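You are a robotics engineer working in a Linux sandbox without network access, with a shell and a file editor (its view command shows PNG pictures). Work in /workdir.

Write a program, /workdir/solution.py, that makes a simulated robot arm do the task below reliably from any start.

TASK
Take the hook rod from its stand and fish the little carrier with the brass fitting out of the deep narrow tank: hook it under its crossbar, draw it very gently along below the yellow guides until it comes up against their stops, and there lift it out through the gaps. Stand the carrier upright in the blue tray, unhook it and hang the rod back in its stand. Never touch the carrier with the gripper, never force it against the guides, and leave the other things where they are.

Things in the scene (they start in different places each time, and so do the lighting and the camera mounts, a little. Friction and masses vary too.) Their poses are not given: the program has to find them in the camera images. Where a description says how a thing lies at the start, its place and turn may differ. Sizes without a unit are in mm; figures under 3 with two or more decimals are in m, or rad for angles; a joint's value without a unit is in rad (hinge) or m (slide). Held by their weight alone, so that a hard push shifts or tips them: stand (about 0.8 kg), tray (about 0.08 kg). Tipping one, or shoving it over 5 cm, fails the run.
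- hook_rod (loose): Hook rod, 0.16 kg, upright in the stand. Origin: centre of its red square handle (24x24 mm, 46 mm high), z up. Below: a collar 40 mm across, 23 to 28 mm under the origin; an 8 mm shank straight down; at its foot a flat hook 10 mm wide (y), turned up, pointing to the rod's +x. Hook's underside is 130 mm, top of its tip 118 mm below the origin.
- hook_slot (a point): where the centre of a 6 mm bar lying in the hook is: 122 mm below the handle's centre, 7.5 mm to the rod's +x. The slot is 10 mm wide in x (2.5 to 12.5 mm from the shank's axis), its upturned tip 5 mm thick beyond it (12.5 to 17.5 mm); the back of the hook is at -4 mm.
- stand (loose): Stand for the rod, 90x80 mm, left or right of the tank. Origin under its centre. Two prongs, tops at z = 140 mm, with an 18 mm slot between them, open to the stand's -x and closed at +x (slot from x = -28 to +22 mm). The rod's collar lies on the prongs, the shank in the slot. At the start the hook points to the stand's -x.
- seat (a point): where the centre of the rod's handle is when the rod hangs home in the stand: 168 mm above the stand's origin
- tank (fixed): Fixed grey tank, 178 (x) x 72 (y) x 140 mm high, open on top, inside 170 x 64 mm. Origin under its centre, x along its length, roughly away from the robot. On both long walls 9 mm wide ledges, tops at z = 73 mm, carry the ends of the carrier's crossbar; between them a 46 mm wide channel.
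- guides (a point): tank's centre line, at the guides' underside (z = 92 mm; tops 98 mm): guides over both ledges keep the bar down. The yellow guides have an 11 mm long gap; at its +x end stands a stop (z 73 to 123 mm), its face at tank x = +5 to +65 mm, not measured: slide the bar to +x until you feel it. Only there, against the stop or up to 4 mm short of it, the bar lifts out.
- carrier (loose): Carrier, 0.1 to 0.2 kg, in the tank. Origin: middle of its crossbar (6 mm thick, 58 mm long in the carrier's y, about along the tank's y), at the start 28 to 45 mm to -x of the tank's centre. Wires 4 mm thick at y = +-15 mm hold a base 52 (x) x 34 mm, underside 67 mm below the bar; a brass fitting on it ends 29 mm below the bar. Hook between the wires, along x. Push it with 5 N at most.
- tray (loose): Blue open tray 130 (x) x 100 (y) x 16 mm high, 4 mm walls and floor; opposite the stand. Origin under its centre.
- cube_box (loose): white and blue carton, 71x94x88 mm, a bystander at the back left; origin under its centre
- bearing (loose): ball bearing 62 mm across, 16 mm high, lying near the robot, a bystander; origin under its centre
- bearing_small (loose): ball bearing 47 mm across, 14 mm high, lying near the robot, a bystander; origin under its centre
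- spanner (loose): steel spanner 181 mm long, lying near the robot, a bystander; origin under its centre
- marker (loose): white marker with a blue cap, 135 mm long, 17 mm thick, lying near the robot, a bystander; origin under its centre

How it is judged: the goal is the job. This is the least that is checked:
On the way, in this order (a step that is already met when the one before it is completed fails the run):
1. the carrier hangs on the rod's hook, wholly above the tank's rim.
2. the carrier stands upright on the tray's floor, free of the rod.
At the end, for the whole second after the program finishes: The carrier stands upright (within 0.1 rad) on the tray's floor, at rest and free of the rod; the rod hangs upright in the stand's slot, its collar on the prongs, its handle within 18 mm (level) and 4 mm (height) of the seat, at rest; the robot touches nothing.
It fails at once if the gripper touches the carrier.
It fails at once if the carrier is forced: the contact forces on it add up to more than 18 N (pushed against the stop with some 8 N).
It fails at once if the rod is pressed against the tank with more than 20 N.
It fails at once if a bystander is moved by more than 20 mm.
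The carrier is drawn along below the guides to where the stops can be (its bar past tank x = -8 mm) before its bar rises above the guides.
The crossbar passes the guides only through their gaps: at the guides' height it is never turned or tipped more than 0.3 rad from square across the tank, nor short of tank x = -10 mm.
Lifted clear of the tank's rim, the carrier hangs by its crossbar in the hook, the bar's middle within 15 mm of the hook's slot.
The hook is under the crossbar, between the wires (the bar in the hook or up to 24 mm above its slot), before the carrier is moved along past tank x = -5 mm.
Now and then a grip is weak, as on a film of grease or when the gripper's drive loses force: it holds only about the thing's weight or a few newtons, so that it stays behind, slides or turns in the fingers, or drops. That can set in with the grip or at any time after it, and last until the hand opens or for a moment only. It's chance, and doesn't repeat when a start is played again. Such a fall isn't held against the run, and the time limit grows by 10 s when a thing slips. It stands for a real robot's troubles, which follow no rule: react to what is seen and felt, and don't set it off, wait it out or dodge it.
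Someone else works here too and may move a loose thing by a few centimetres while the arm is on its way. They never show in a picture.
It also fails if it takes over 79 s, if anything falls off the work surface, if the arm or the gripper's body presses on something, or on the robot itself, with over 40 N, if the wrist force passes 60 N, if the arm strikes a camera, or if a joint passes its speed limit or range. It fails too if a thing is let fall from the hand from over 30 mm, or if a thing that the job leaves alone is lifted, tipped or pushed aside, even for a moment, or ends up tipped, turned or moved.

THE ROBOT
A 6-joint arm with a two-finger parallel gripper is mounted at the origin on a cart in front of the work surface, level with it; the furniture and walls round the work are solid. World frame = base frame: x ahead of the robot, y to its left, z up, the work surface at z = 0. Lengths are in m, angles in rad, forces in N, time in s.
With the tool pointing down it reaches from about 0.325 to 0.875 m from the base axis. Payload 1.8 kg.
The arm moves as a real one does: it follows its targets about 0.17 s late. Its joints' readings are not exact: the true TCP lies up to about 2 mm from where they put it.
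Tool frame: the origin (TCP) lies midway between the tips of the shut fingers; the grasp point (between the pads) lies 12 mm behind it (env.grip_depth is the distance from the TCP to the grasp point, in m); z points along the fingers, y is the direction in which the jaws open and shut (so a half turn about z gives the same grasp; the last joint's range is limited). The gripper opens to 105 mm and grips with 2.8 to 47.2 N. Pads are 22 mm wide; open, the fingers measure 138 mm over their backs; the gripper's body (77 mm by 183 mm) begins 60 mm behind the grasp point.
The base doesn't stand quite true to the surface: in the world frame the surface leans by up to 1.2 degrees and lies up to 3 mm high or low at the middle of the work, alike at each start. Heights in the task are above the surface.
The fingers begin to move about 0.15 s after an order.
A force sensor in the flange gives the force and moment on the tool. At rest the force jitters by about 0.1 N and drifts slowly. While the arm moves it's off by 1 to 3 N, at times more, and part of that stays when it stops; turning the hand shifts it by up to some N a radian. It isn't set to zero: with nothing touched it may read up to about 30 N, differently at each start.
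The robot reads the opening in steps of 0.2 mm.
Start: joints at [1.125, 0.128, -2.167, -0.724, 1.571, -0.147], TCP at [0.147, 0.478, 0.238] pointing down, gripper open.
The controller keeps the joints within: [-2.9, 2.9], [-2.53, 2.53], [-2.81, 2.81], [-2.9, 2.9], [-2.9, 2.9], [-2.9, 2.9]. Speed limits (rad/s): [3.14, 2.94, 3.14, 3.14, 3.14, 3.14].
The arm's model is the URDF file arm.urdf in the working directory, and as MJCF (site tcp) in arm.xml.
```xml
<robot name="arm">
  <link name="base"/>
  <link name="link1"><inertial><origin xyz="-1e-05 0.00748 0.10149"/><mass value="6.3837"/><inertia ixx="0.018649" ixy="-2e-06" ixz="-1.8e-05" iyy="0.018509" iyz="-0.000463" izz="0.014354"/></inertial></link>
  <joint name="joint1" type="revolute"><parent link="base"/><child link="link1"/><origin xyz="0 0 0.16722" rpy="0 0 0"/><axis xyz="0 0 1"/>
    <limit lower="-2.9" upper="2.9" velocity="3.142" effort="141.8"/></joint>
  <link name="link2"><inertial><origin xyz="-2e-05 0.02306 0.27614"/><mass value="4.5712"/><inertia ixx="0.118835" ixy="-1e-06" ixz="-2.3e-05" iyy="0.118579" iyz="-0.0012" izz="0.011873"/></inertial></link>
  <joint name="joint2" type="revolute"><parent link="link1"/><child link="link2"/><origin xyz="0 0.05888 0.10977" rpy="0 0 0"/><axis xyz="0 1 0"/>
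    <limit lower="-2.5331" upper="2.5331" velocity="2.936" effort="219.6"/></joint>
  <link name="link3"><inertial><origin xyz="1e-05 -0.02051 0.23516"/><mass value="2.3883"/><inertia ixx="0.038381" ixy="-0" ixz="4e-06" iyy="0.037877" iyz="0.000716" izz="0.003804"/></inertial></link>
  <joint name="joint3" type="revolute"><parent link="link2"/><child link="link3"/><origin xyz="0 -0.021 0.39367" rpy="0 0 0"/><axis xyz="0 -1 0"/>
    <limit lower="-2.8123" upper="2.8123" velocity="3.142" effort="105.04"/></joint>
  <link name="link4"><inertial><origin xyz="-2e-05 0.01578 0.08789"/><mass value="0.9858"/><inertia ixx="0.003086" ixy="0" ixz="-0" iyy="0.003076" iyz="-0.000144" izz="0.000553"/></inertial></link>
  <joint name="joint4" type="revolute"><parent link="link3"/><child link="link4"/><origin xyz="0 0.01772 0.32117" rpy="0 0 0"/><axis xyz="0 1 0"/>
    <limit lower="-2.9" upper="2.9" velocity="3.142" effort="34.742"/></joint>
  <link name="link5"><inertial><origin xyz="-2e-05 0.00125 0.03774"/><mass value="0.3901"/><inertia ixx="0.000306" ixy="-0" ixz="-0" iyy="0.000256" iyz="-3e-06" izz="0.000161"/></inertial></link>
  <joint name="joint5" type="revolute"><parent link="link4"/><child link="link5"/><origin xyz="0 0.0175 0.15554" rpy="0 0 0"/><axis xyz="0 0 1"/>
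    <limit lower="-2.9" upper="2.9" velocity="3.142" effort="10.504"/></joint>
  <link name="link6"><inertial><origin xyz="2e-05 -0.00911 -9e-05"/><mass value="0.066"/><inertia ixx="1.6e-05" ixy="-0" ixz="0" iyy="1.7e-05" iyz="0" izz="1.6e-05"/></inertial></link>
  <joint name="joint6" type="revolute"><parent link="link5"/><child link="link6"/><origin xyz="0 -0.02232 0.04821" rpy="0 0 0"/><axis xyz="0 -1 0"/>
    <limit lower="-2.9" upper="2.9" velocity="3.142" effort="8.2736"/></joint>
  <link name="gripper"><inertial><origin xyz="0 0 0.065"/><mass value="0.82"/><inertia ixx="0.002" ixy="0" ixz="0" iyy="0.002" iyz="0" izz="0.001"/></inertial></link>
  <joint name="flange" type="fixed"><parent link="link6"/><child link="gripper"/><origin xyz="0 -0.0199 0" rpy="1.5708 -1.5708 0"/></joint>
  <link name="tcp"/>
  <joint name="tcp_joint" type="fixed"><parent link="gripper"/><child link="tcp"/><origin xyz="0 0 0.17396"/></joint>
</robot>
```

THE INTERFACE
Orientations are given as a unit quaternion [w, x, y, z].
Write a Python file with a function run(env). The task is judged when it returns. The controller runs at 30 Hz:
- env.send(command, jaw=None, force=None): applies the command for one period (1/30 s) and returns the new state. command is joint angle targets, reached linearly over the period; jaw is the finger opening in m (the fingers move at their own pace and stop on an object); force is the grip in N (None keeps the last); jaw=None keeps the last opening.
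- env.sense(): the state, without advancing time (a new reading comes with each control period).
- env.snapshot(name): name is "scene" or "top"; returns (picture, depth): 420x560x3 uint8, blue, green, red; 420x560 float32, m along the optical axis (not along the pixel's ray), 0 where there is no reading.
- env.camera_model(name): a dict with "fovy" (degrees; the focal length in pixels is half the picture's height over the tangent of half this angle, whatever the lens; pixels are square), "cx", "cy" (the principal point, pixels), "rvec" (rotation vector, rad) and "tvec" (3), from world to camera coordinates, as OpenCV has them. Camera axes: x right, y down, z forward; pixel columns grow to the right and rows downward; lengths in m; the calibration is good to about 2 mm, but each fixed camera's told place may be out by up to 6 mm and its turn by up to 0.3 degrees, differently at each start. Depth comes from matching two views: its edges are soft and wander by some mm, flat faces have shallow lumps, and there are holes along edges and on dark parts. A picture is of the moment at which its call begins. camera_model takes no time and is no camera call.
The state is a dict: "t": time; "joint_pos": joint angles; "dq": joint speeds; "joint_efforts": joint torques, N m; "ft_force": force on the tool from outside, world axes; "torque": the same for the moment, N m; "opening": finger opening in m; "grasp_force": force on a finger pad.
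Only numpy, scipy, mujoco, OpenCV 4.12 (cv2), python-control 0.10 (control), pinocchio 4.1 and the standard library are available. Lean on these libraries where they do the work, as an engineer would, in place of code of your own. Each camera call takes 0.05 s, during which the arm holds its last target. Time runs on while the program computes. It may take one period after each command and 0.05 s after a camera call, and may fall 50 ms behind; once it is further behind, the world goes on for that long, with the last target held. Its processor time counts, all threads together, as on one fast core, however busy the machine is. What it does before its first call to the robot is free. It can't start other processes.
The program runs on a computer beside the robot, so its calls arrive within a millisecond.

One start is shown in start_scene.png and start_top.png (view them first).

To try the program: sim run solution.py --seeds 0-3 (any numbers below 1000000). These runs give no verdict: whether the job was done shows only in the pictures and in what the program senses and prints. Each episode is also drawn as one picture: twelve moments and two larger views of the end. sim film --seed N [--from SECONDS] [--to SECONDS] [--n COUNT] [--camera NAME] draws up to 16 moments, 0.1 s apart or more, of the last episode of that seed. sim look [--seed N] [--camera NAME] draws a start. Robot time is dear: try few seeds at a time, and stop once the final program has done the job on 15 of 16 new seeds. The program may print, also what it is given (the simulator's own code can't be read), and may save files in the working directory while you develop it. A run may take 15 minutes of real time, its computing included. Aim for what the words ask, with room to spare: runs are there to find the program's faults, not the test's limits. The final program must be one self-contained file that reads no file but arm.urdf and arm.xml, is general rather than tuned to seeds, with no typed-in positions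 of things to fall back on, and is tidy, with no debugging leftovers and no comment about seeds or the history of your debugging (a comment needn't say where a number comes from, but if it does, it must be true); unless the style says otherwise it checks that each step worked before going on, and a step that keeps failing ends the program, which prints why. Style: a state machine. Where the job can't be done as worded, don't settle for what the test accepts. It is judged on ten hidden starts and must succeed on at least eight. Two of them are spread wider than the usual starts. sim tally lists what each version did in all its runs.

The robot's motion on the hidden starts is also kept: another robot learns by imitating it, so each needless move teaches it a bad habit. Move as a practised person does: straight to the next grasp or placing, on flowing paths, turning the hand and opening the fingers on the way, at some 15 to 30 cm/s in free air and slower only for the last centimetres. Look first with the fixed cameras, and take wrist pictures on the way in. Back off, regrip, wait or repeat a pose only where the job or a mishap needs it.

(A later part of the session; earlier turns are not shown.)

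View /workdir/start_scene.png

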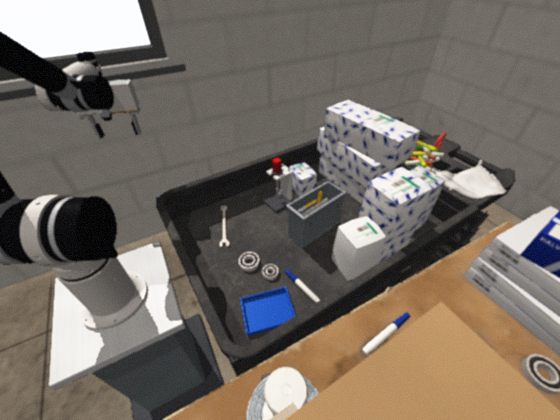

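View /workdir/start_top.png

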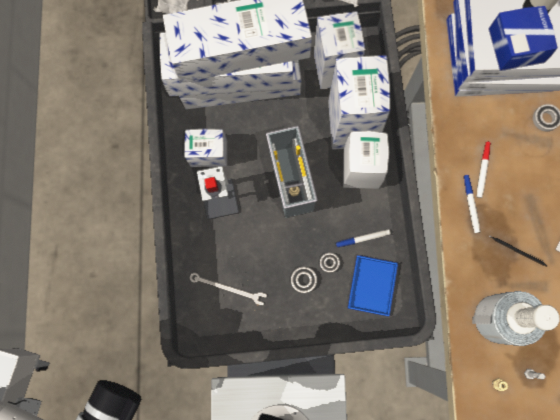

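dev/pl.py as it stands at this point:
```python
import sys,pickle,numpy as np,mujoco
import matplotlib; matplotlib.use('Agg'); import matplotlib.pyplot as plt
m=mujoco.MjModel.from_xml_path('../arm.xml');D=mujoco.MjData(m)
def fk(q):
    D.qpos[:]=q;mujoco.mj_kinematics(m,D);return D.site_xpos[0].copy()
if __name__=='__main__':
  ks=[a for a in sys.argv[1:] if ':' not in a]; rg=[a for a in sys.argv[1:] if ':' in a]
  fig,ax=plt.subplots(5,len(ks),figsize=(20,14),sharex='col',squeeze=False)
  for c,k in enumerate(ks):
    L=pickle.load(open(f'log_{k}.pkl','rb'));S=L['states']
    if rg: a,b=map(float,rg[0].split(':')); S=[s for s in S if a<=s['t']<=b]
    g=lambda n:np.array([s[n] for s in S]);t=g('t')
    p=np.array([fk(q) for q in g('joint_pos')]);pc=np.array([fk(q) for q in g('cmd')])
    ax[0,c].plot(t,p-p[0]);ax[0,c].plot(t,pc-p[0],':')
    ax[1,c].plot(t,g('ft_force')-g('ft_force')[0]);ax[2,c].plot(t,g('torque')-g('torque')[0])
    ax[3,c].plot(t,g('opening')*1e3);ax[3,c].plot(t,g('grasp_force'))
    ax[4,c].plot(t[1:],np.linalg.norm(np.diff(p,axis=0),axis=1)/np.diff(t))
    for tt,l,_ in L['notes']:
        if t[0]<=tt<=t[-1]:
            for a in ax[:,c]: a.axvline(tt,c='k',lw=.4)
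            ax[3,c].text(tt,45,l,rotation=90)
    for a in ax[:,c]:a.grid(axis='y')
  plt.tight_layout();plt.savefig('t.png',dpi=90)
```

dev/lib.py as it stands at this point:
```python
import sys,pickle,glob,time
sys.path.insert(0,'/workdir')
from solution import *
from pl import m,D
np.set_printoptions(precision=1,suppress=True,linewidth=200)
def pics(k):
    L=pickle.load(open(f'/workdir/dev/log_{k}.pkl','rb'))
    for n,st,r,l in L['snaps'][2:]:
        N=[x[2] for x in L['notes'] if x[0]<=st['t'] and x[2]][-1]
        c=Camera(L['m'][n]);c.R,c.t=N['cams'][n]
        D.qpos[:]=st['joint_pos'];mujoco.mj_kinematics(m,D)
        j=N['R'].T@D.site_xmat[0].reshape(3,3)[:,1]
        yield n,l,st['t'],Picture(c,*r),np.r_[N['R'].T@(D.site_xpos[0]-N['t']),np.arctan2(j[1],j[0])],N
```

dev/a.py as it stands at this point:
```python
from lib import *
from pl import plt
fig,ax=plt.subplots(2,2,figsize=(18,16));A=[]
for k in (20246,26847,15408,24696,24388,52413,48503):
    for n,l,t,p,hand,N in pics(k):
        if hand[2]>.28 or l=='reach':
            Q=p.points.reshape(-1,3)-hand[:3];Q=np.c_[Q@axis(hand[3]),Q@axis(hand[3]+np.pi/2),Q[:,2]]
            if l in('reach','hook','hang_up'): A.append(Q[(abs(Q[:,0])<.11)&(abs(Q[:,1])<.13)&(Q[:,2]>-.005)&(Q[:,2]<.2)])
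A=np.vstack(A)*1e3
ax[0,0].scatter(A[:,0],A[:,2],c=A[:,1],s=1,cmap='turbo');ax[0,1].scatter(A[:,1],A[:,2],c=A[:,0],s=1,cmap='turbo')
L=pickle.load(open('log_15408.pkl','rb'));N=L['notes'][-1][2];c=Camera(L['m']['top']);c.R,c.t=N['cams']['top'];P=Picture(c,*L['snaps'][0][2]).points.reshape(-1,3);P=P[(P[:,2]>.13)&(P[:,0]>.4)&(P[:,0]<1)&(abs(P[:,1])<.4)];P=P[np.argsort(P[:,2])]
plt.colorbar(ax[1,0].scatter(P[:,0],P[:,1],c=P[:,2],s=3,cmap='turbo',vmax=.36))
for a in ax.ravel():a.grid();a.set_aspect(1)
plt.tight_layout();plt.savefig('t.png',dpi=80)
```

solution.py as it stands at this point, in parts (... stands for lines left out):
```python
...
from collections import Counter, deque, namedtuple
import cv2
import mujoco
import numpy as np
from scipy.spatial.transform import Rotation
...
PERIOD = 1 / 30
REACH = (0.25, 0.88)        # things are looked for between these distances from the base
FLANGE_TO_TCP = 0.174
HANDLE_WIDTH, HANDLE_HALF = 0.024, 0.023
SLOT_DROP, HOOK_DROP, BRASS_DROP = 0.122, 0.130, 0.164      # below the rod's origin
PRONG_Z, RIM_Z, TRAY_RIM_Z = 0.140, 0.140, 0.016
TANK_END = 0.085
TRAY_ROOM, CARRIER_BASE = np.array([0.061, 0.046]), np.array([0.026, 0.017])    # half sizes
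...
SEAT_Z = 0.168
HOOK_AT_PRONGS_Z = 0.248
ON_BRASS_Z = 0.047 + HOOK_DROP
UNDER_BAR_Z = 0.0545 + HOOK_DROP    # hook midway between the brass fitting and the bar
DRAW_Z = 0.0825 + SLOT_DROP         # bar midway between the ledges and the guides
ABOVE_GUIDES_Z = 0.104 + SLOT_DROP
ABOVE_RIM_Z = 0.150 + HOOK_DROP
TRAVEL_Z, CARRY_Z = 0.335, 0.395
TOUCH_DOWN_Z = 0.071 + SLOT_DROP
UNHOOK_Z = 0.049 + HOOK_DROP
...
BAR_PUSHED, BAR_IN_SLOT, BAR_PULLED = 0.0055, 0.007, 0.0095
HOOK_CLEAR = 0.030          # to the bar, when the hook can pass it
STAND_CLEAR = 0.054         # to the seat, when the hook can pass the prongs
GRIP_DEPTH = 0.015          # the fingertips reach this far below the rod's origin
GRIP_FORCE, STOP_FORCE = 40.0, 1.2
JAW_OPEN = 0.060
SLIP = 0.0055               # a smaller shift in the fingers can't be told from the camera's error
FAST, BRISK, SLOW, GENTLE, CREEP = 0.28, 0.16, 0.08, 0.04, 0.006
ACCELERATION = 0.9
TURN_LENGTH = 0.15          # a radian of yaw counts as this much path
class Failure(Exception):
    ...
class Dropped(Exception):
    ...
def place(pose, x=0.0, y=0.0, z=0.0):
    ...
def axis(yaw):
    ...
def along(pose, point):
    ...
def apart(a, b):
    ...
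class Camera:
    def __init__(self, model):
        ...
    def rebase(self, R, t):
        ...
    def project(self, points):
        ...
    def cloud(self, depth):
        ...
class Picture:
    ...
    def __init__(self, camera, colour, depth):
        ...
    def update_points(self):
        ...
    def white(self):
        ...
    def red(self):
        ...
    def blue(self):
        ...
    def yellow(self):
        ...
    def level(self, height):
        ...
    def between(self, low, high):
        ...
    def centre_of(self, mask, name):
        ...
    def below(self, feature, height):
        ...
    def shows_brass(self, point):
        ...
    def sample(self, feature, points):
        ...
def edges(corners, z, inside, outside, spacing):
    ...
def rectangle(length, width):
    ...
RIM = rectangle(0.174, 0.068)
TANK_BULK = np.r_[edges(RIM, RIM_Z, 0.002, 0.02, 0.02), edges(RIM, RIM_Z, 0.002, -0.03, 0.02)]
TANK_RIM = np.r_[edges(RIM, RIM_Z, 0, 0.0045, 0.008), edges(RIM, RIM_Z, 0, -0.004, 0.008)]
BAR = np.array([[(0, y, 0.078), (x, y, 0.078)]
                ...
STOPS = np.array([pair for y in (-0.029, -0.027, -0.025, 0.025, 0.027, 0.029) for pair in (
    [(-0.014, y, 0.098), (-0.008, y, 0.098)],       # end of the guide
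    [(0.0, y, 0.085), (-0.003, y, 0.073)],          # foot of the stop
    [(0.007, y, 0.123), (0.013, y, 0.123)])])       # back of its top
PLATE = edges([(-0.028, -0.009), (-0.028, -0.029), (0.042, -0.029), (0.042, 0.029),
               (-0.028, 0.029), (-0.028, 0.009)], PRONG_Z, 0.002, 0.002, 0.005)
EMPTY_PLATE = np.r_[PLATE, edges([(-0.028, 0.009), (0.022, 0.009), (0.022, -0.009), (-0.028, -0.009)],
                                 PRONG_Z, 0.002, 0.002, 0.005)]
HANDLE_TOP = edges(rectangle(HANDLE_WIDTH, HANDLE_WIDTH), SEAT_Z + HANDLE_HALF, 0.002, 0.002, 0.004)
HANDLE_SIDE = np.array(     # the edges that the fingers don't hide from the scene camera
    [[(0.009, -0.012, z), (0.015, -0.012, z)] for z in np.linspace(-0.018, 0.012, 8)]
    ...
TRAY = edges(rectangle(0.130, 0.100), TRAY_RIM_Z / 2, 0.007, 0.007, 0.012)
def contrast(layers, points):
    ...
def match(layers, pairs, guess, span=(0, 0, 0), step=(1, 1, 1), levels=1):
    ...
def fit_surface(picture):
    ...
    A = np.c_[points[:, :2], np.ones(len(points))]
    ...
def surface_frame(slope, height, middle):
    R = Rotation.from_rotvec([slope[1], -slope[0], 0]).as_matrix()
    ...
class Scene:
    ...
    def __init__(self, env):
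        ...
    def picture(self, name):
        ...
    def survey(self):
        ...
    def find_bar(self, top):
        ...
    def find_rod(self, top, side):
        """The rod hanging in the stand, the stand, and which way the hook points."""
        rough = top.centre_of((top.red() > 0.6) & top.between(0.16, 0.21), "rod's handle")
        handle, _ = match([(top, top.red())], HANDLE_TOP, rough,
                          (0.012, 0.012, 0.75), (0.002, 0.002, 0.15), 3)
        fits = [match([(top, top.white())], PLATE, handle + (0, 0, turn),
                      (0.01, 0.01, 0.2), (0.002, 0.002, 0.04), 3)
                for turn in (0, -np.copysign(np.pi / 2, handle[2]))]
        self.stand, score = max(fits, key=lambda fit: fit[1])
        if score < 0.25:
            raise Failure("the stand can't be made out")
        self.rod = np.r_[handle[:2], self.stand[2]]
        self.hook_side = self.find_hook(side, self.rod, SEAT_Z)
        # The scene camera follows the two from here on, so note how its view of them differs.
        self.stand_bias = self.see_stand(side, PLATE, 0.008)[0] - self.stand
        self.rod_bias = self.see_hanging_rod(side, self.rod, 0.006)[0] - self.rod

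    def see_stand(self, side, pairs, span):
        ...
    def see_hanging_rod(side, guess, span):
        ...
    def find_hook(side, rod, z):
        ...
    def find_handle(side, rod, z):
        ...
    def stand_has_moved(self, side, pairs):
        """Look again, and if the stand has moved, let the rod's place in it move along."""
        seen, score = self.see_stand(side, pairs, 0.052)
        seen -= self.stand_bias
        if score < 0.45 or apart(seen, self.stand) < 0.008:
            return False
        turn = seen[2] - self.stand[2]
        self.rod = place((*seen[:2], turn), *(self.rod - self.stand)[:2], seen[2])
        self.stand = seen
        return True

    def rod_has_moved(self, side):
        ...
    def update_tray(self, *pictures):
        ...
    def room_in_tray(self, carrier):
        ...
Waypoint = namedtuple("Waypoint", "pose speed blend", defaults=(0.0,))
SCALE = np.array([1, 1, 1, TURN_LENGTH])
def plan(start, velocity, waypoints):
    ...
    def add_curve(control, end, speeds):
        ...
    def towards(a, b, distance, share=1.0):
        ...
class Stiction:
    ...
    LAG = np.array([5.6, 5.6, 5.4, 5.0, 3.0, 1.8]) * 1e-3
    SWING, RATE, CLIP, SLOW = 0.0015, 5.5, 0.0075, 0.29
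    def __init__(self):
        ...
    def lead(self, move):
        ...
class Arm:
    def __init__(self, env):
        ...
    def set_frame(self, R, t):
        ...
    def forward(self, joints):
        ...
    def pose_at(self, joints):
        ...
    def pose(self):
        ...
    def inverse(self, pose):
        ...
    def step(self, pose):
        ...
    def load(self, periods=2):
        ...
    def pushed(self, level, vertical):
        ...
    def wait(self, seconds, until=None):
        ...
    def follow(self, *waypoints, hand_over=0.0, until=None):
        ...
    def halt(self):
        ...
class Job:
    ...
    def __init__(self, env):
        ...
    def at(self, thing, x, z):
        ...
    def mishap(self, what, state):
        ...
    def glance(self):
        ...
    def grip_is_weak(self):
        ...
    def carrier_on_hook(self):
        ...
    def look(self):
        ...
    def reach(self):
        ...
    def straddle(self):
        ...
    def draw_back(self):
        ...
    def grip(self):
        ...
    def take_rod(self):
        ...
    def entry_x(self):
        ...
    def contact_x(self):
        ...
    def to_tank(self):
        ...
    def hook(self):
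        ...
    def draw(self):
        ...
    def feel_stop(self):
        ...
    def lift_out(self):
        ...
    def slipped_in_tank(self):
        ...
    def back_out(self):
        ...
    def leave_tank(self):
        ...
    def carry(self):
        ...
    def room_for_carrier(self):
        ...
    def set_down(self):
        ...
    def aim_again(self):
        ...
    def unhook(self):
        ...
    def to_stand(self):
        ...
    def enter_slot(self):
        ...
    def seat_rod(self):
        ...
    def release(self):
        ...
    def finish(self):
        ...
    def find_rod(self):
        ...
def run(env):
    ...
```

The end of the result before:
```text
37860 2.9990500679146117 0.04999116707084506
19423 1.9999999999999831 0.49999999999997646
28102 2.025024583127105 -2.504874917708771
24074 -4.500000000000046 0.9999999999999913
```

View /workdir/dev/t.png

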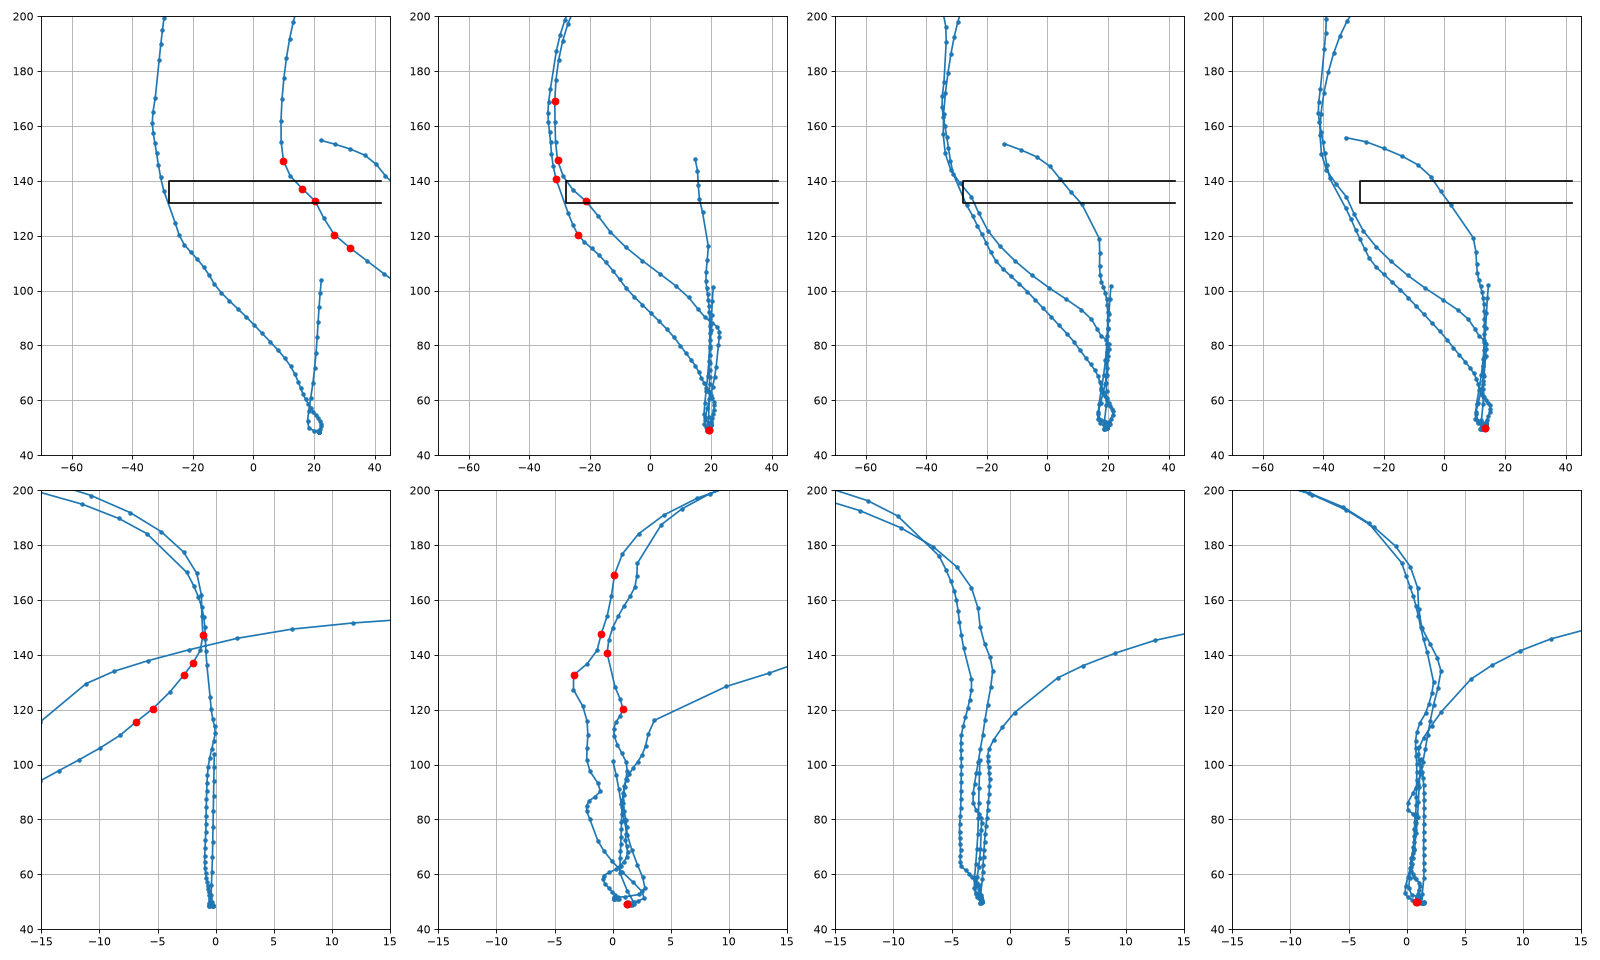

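```bash
cd /workdir; sim film --seed 10 --from 3.2 --to 5.2 --n 16 --camera scene; cd dev; python pl.py 37860 19423 3:6.5; cat > a.py <<'E'
from lib import *
T=[]
def ortho(p,f,pose,z):
    X,Y=np.meshgrid(np.arange(-60,70,.35)/1e3,np.arange(60,-60,-.35)/1e3); a=p.sample(f,place(pose,X,Y,z)).astype(np.uint8); a[171,::3]=(0,255,0);a[::3,171]=(0,255,0);return a
L=pickle.load(open('log_37860.pkl','rb'));N0=L['notes'][1][2]
print(N0['stand']*1e3,N0['rod']*1e3,L['notes'][-1][2]['stand']*1e3,N0['stand_bias']*1e3,N0['rod_bias']*1e3)
for n,st,r,l in L['snaps']:
    if (n=='top' and l in('look','feel_stop')) or (n=='scene' and l in ('look','reach','straddle','grip','take_rod','to_tank','draw','finish')):
        c=Camera(L['m'][n]);c.R,c.t=N0['cams'][n];p=Picture(c,*r);T.append(ortho(p,cv2.merge([p.b,p.g,p.r]),N0['stand'],.14));cv2.putText(T[-1],n+l,(3,15),0,.5,(0,255,0))
cv2.imwrite('s.png',np.vstack([np.hstack(T[:5]),np.hstack(T[5:10])]))
E
python a.py
```

View /workdir/dev/s.png

View /workdir/dev/t.png

```text
picture: /workdir/pics/part_1_10.png
[ 501.1  104.6 -255. ] [ 504.   103.9 -255. ] [462.1 115.5  26.2] [  -0.7   -0.6 -112.5] [0.9 1.3 0. ]
```

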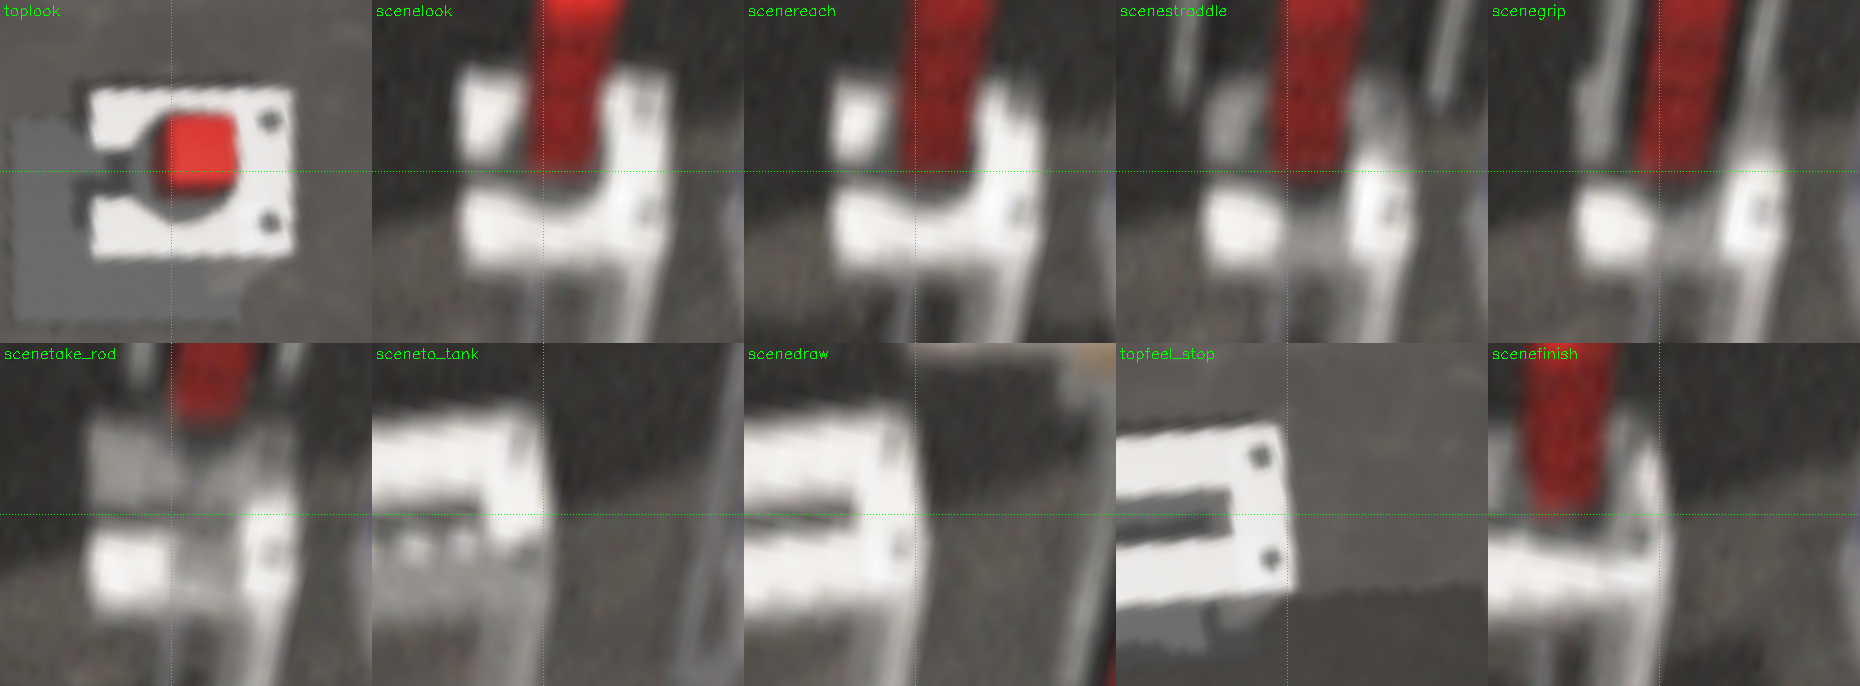

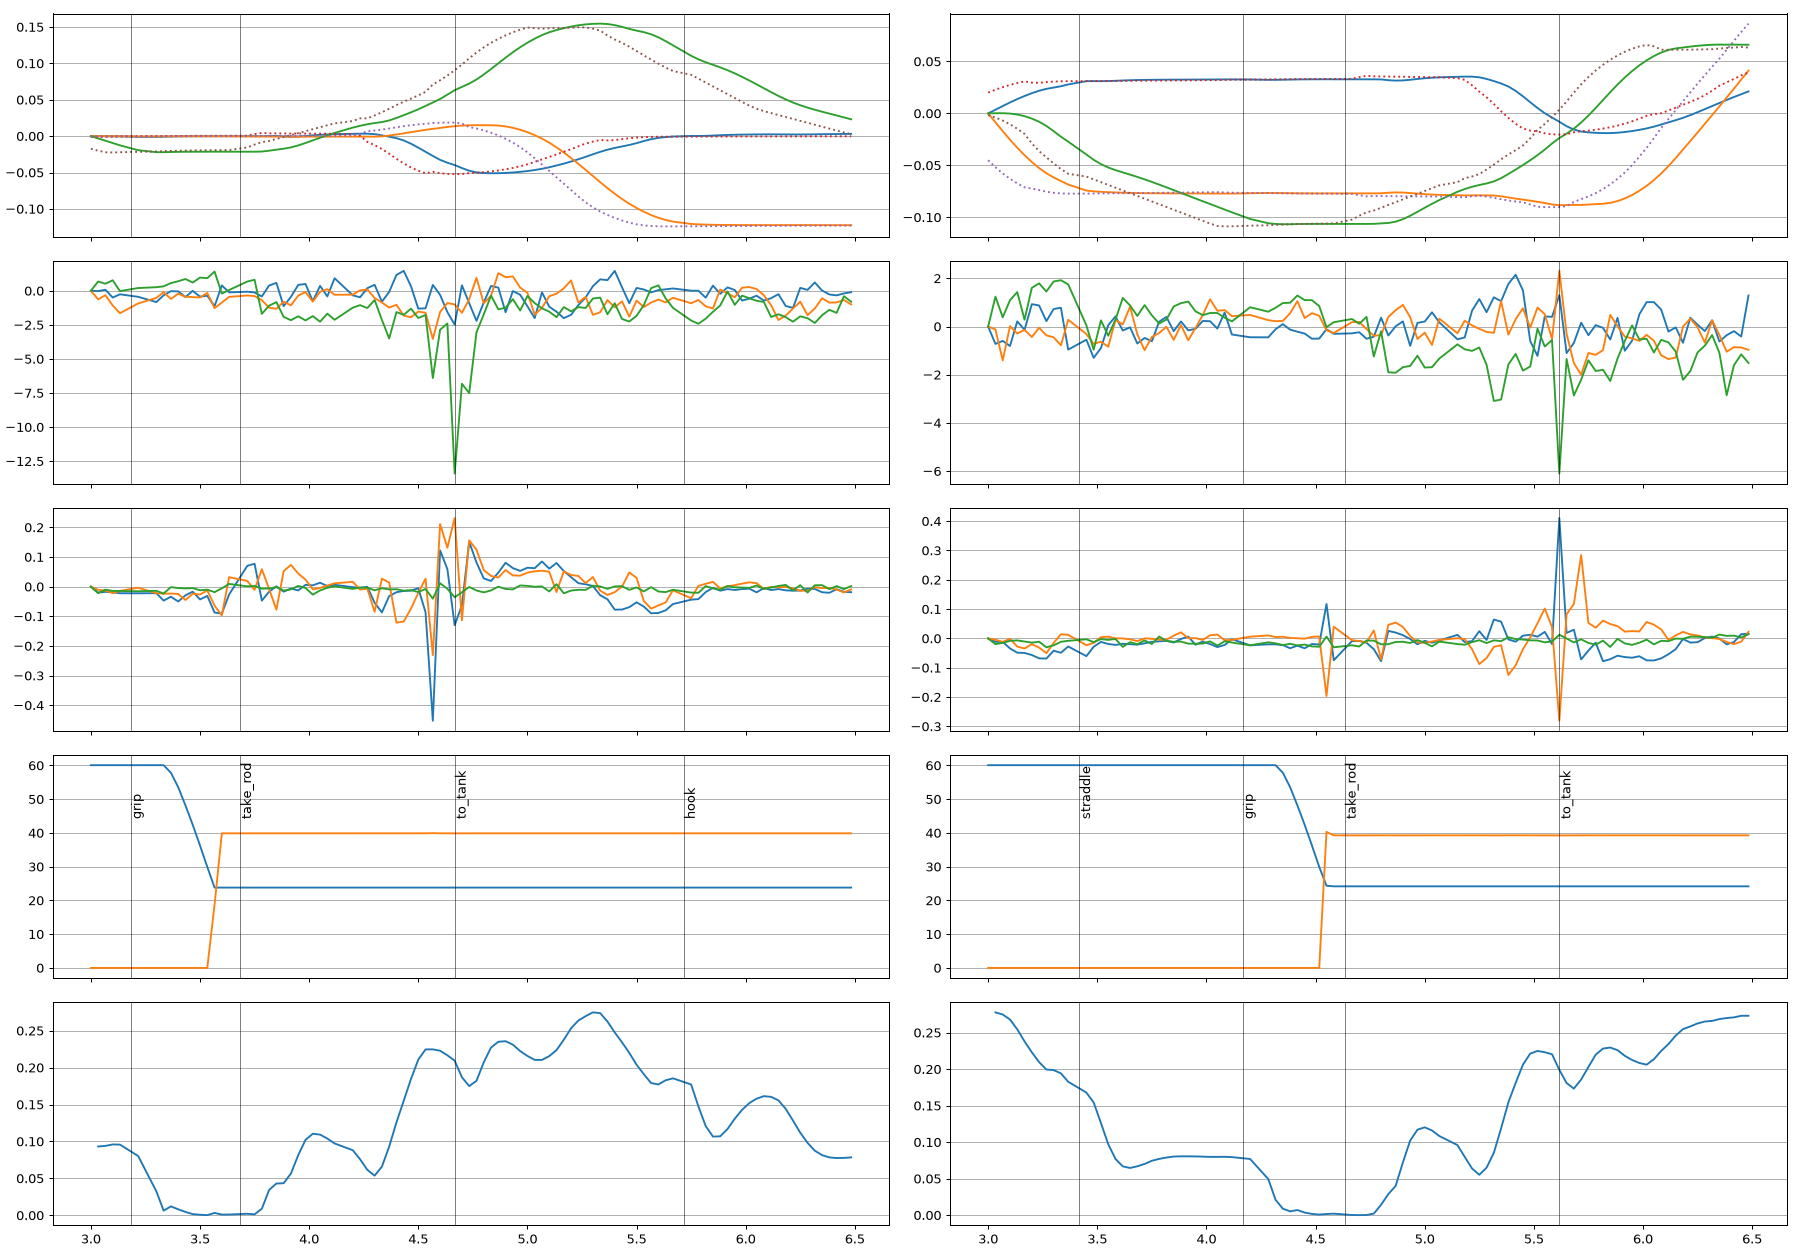

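```bash
cd /workdir/dev; cat > a.py <<'E'
from lib import *
for k in (37860,19423,28102,24074):
    L=pickle.load(open(f'log_{k}.pkl','rb'));N=L['notes'][1][2];rod=N['rod'];tg=[n[0] for n in L['notes'] if n[1]=='grip'][0]
    print(k)
    for s in L['states'][::2]:
        if tg-.7<s['t']<tg+1.45:
            o=[]
            for key in ('joint_pos','cmd'):
                D.qpos[:]=s[key];mujoco.mj_kinematics(m,D);R=D.site_xmat[0].reshape(3,3)
                for dz in (0,.1):
                    p=N['R'].T@(D.site_xpos[0]+R@[0,0,dz]-N['t'])-[*rod[:2],.153-dz];o.append(np.array([p@axis(rod[2]),p@axis(rod[2]+np.pi/2),p[2]])*1e3)
            if k in(37860,19423) or abs(s['t']-tg-.4)<.04: print('%.2f'%(s['t']-tg),o[0],o[1],o[2],((s['joint_pos']-s['cmd'])*1e3),s['opening'])
E
python a.py
```

```text
37860
-0.68 [-2.2  0.8 60.1] [-2.3  0.9 60.1] [-1.1 -0.7 41.4] [  5.2 -44.4  17.9  54.6  -4.    5.6] 0.060078
-0.62 [-1.6  0.  52.8] [-2.  -0.  52.8] [-1.1 -0.7 36.1] [  3.3 -40.4  17.2  52.4  -3.9   3.2] 0.060078
-0.55 [-0.9 -0.1 48.1] [-1.  -0.1 48.1] [-1.2 -0.7 30.8] [  2.5 -41.2  17.2  51.1  -3.9   2. ] 0.060078
-0.48 [-0.4 -0.1 43.7] [-0.4 -0.  43.7] [-1.2 -0.7 25.4] [  2.3 -43.1  17.   50.5  -3.8   1.5] 0.060078
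-0.42 [-0.2 -0.1 38.9] [-0.1  0.  38.9] [-1.3 -0.8 20.1] [  2.3 -44.6  16.5  50.4  -3.8   1.2] 0.060078
-0.35 [-0.2 -0.1 33.6] [-0.   0.1 33.6] [-1.3 -0.8 14.8] [  2.2 -45.3  15.9  50.4  -3.7   1. ] 0.060078
-0.28 [-0.2 -0.  28. ] [-0.1  0.1 28. ] [-1.3 -0.8  9.5] [  2.1 -45.2  15.2  49.9  -3.2   0.9] 0.060078
-0.22 [-0.3 -0.1 21.9] [-0.3  0.1 21.9] [-1.4 -0.8  4.2] [  1.9 -44.4  14.4  49.6  -2.8   0.7] 0.060078
-0.15 [-0.5 -0.2 15.7] [-0.7 -0.  15.7] [-1.4 -0.9 -1.1] [  1.6 -43.2  13.5  49.1  -2.2   0.6] 0.060078
-0.08 [-0.7 -0.3  9.4] [-1.  -0.2  9.4] [-1.2 -0.7 -3.5] [  0.8 -34.2  10.3  40.1  -0.8   0.3] 0.060078
0.03 [-1.5 -0.7 -0.5] [-2.3 -0.7 -0.5] [-0.8 -0.5 -2.7] [-0.3 -8.3  2.7 14.4  0.6 -0. ] 0.060078
0.15 [-1.3 -0.7 -3.2] [-2.2 -0.6 -3.2] [-0.5 -0.3 -1.8] [-0.8  1.4  0.1  3.6  1.4 -0.2] 0.060078
0.22 [-0.9 -0.5 -2.7] [-1.5 -0.4 -2.7] [-0.4 -0.2 -1.2] [-1.1  2.5 -0.2  0.9  2.  -0.3] 0.053568
0.28 [-0.7 -0.5 -2.6] [-1.3 -0.3 -2.6] [-0.2 -0.1 -0.8] [-1.3  3.2 -0.4  0.1  2.4 -0.3] 0.042408
0.35 [-0.7 -0.5 -2.6] [-1.3 -0.3 -2.6] [-0.2 -0.1 -0.5] [-1.5  3.7 -0.6 -0.2  2.6 -0.4] 0.029946
0.42 [-0.6 -0.5 -2.5] [-1.2 -0.3 -2.5] [-0.1 -0.1 -0.4] [-1.6  4.  -0.6 -0.4  2.7 -0.4] 0.023808
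0.53 [-0.6 -0.6 -2.6] [-1.1 -0.6 -2.6] [0.1 0.  3.4] [ -1.7  13.9  -3.6 -12.1   2.   -0.4] 0.023808
0.60 [-0.5 -0.8 -2.3] [-1.  -0.8 -2.3] [ 3.8  1.2 10.5] [ -1.7  24.6 -14.2 -24.2   1.3  -0.5] 0.023808
0.67 [-0.2 -0.8  0.3] [-0.2 -0.7  0.3] [ 3.2  1.  14.9] [ -1.7  32.4 -17.8 -40.8   0.9  -0.5] 0.023808
0.73 [-1.1 -1.1  3.4] [-1.4 -1.1  3.4] [ 3.1  1.  20.3] [ -1.7  36.  -21.7 -46.5   0.7  -0.5] 0.023808
0.80 [-0.1 -0.8  9.4] [-0.  -0.8  9.4] [ 3.   1.  25.7] [ -1.8  36.  -20.9 -48.6   0.5  -0.5] 0.023808
0.87 [ 1.5 -0.3 16.6] [ 2.  -0.1 16.6] [ 3.  1. 31.] [ -1.8  34.3 -18.8 -49.8   0.3  -0.5] 0.023808
0.93 [ 2.5 -0.1 23.2] [ 3.3  0.2 23.2] [ 2.9  1.  36.4] [ -1.8  32.6 -17.5 -49.7   0.3  -0.5] 0.023808
1.05 [ 3.2  0.2 33. ] [ 4.3  0.5 33. ] [-0.4  3.2 43.3] [ -8.1  29.9  -9.1 -41.5   0.2  -3.4] 0.023808
1.12 [ 2.7 -0.  36.8] [ 3.6  0.3 36.8] [-13.9   4.3  47.4] [-18.8  53.3  14.1 -51.3   0.3 -10. ] 0.023808
1.18 [-1.1  0.5 40.4] [-0.7  0.7 40.4] [-25.9   4.1  56.7] [-23.1  83.   32.2 -57.4   0.3 -15.4] 0.023808
1.25 [-6.7  2.2 47.7] [-6.3  2.3 47.7] [-39.6   3.9  66.6] [-25.9 107.4  47.6 -66.6   0.7 -19.8] 0.023808
1.32 [-17.    2.9  55.9] [-16.7   3.   55.9] [-49.7   3.7  75.4] [-25.2 110.7  44.7 -71.5   1.  -20.2] 0.023808
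1.38 [-28.6   2.8  65.4] [-28.3   2.8  65.4] [-51.6   5.2  90.4] [-21.5 102.5  15.3 -81.8  -0.  -17.4] 0.023808
19423
-0.68 [-0.8  2.6 61. ] [-0.8  2.6 61. ] [-1.4  0.6 42.1] [  5.  -47.4  16.6  55.9  -3.9   5.7] 0.060078
-0.62 [-1.   1.8 53.6] [-1.2  2.1 53.6] [-1.3  0.7 36.8] [  3.4 -42.5  16.5  53.8  -3.8   3.1] 0.060078
-0.55 [-0.6  1.2 48.8] [-0.7  1.3 48.8] [-1.3  0.8 31.5] [  2.8 -43.1  16.7  52.5  -3.8   1.8] 0.060078
-0.48 [-0.3  0.8 44.5] [-0.2  0.7 44.5] [-1.2  1.  26.2] [  2.4 -45.   16.6  51.9  -3.8   1.2] 0.060078
-0.42 [-0.2  0.6 39.7] [ 0.   0.4 39.7] [-1.2  1.1 20.9] [  2.  -46.5  16.2  51.8  -3.8   0.9] 0.060078
-0.35 [-0.2  0.5 34.4] [ 0.1  0.3 34.4] [-1.1  1.3 15.5] [  1.7 -47.4  15.6  51.9  -3.8   0.7] 0.060078
-0.28 [-0.2  0.4 29.1] [ 0.   0.3 29.1] [-1.   1.4 10.2] [  1.3 -47.9  15.   51.9  -3.8   0.6] 0.060078
-0.22 [-0.2  0.4 23.7] [ 0.   0.2 23.7] [-1.   1.5  4.9] [  0.9 -48.5  14.4  51.9  -3.8   0.4] 0.060078
-0.15 [-0.2  0.3 18.4] [-0.   0.2 18.4] [-0.9  1.7 -0.4] [  0.6 -49.1  13.8  51.9  -3.8   0.3] 0.060078
-0.08 [-0.2  0.3 13.1] [-0.   0.1 13.1] [-0.7  1.5 -3.1] [  0.2 -42.9  10.9  44.3  -3.    0.1] 0.060078
0.03 [-0.4  0.6  4. ] [-0.3  0.8  4. ] [-0.5  1.  -2.5] [ -0.1 -17.6   3.3  16.7  -0.9   0. ] 0.060078
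0.15 [-0.7  0.9 -0.8] [-0.9  1.3 -0.8] [-0.3  0.7 -1.7] [-0.2 -3.5  0.2  4.7 -0.1  0. ] 0.060078
0.22 [-0.5  0.7 -1.1] [-0.6  1.  -1.1] [-0.2  0.4 -1.1] [-0.3 -1.1 -0.3  1.9  0.4 -0. ] 0.053568
0.28 [-0.3  0.5 -0.8] [-0.3  0.7 -0.8] [-0.1  0.3 -0.7] [-0.3 -0.4 -0.5  0.5  0.7 -0. ] 0.042408
0.35 [-0.3  0.5 -0.7] [-0.3  0.7 -0.7] [-0.1  0.2 -0.5] [-0.3  0.  -0.7  0.1  1.  -0. ] 0.029946
0.42 [-0.3  0.5 -0.8] [-0.3  0.7 -0.8] [-0.1  0.1 -0.3] [-0.4  0.3 -0.8 -0.   1.1 -0.1] 0.02418
0.53 [-0.3  0.5 -0.8] [-0.3  0.7 -0.8] [ 1.6 -1.7  7.1] [ -0.2  16.2  -8.8 -16.4   1.2   0. ] 0.02418
0.60 [-0.3  0.5 -0.7] [-0.3  0.7 -0.7] [ 2.2 -2.6 12.1] [  0.1  28.  -15.4 -33.2   1.3   0.2] 0.02418
0.67 [-1.   1.2  0.1] [-1.2  1.7  0.1] [ 2.  -2.7 17.4] [  0.5  38.5 -20.6 -46.    1.3   0.4] 0.02418
0.73 [-1.1  1.4  3.8] [-1.5  2.   3.8] [ 1.9 -2.8 22.8] [  1.   42.  -21.8 -48.8   1.3   0.6] 0.02418
0.80 [ 0.1  0.1 10.9] [ 0.2  0.3 10.9] [ 1.7 -2.9 28.2] [  1.4  40.6 -19.8 -50.7   1.3   0.8] 0.02418
0.87 [ 1.3 -1.  18.6] [ 1.7 -1.3 18.6] [ 1.6 -2.9 33.6] [  1.8  37.3 -18.  -51.3   1.3   1. ] 0.02418
0.98 [ 2.1 -1.8 30.1] [ 2.9 -2.5 30.1] [ 0.7 -3.3 39.4] [  3.7  24.9 -11.7 -37.8   1.3   1.8] 0.02418
1.05 [ 2.3 -2.  34.9] [ 3.2 -2.7 34.9] [-5.8 -1.2 45. ] [ 10.8  40.5  -0.1 -49.1   1.2   8. ] 0.02418
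1.12 [ 0.2 -1.6 38.2] [ 0.8 -2.  38.2] [-17.1   0.6  51.8] [ 23.8  65.8  17.  -58.2   0.3  20.4] 0.02418
1.18 [-4.2 -1.6 43.3] [-3.9 -1.8 43.3] [-30.7   0.7  61.8] [ 38.9  93.1  31.7 -67.1   0.1  35. ] 0.02418
1.25 [-11.5  -2.5  51.7] [-11.2  -2.8  51.7] [-42.8   0.8  70.8] [ 46.7 104.5  38.  -73.4  -0.2  42.2] 0.02418
1.32 [-22.4  -2.4  60.8] [-22.1  -2.7  60.8] [-49.7  -0.8  82.3] [ 43.6 100.8  22.8 -80.   -0.3  39.5] 0.02418
1.38 [-33.1  -2.6  71.2] [-32.7  -3.1  71.2] [-52.5  -2.8  96.2] [ 33.7  91.5  -2.9 -92.5  -0.4  30.9] 0.02418
28102
0.42 [ 0.1  0.1 -0. ] [ 0.1  0.1 -0. ] [-0. -0. -0.] [-0.1  0.2  0.3  0.1  0.4  0. ] 0.023808
24074
0.42 [ 0.3 -0.3  0. ] [ 0.4 -0.2  0. ] [-0. -0. -0.] [-0.9  0.3  0.3 -0.3  0.7  0. ] 0.023808
```

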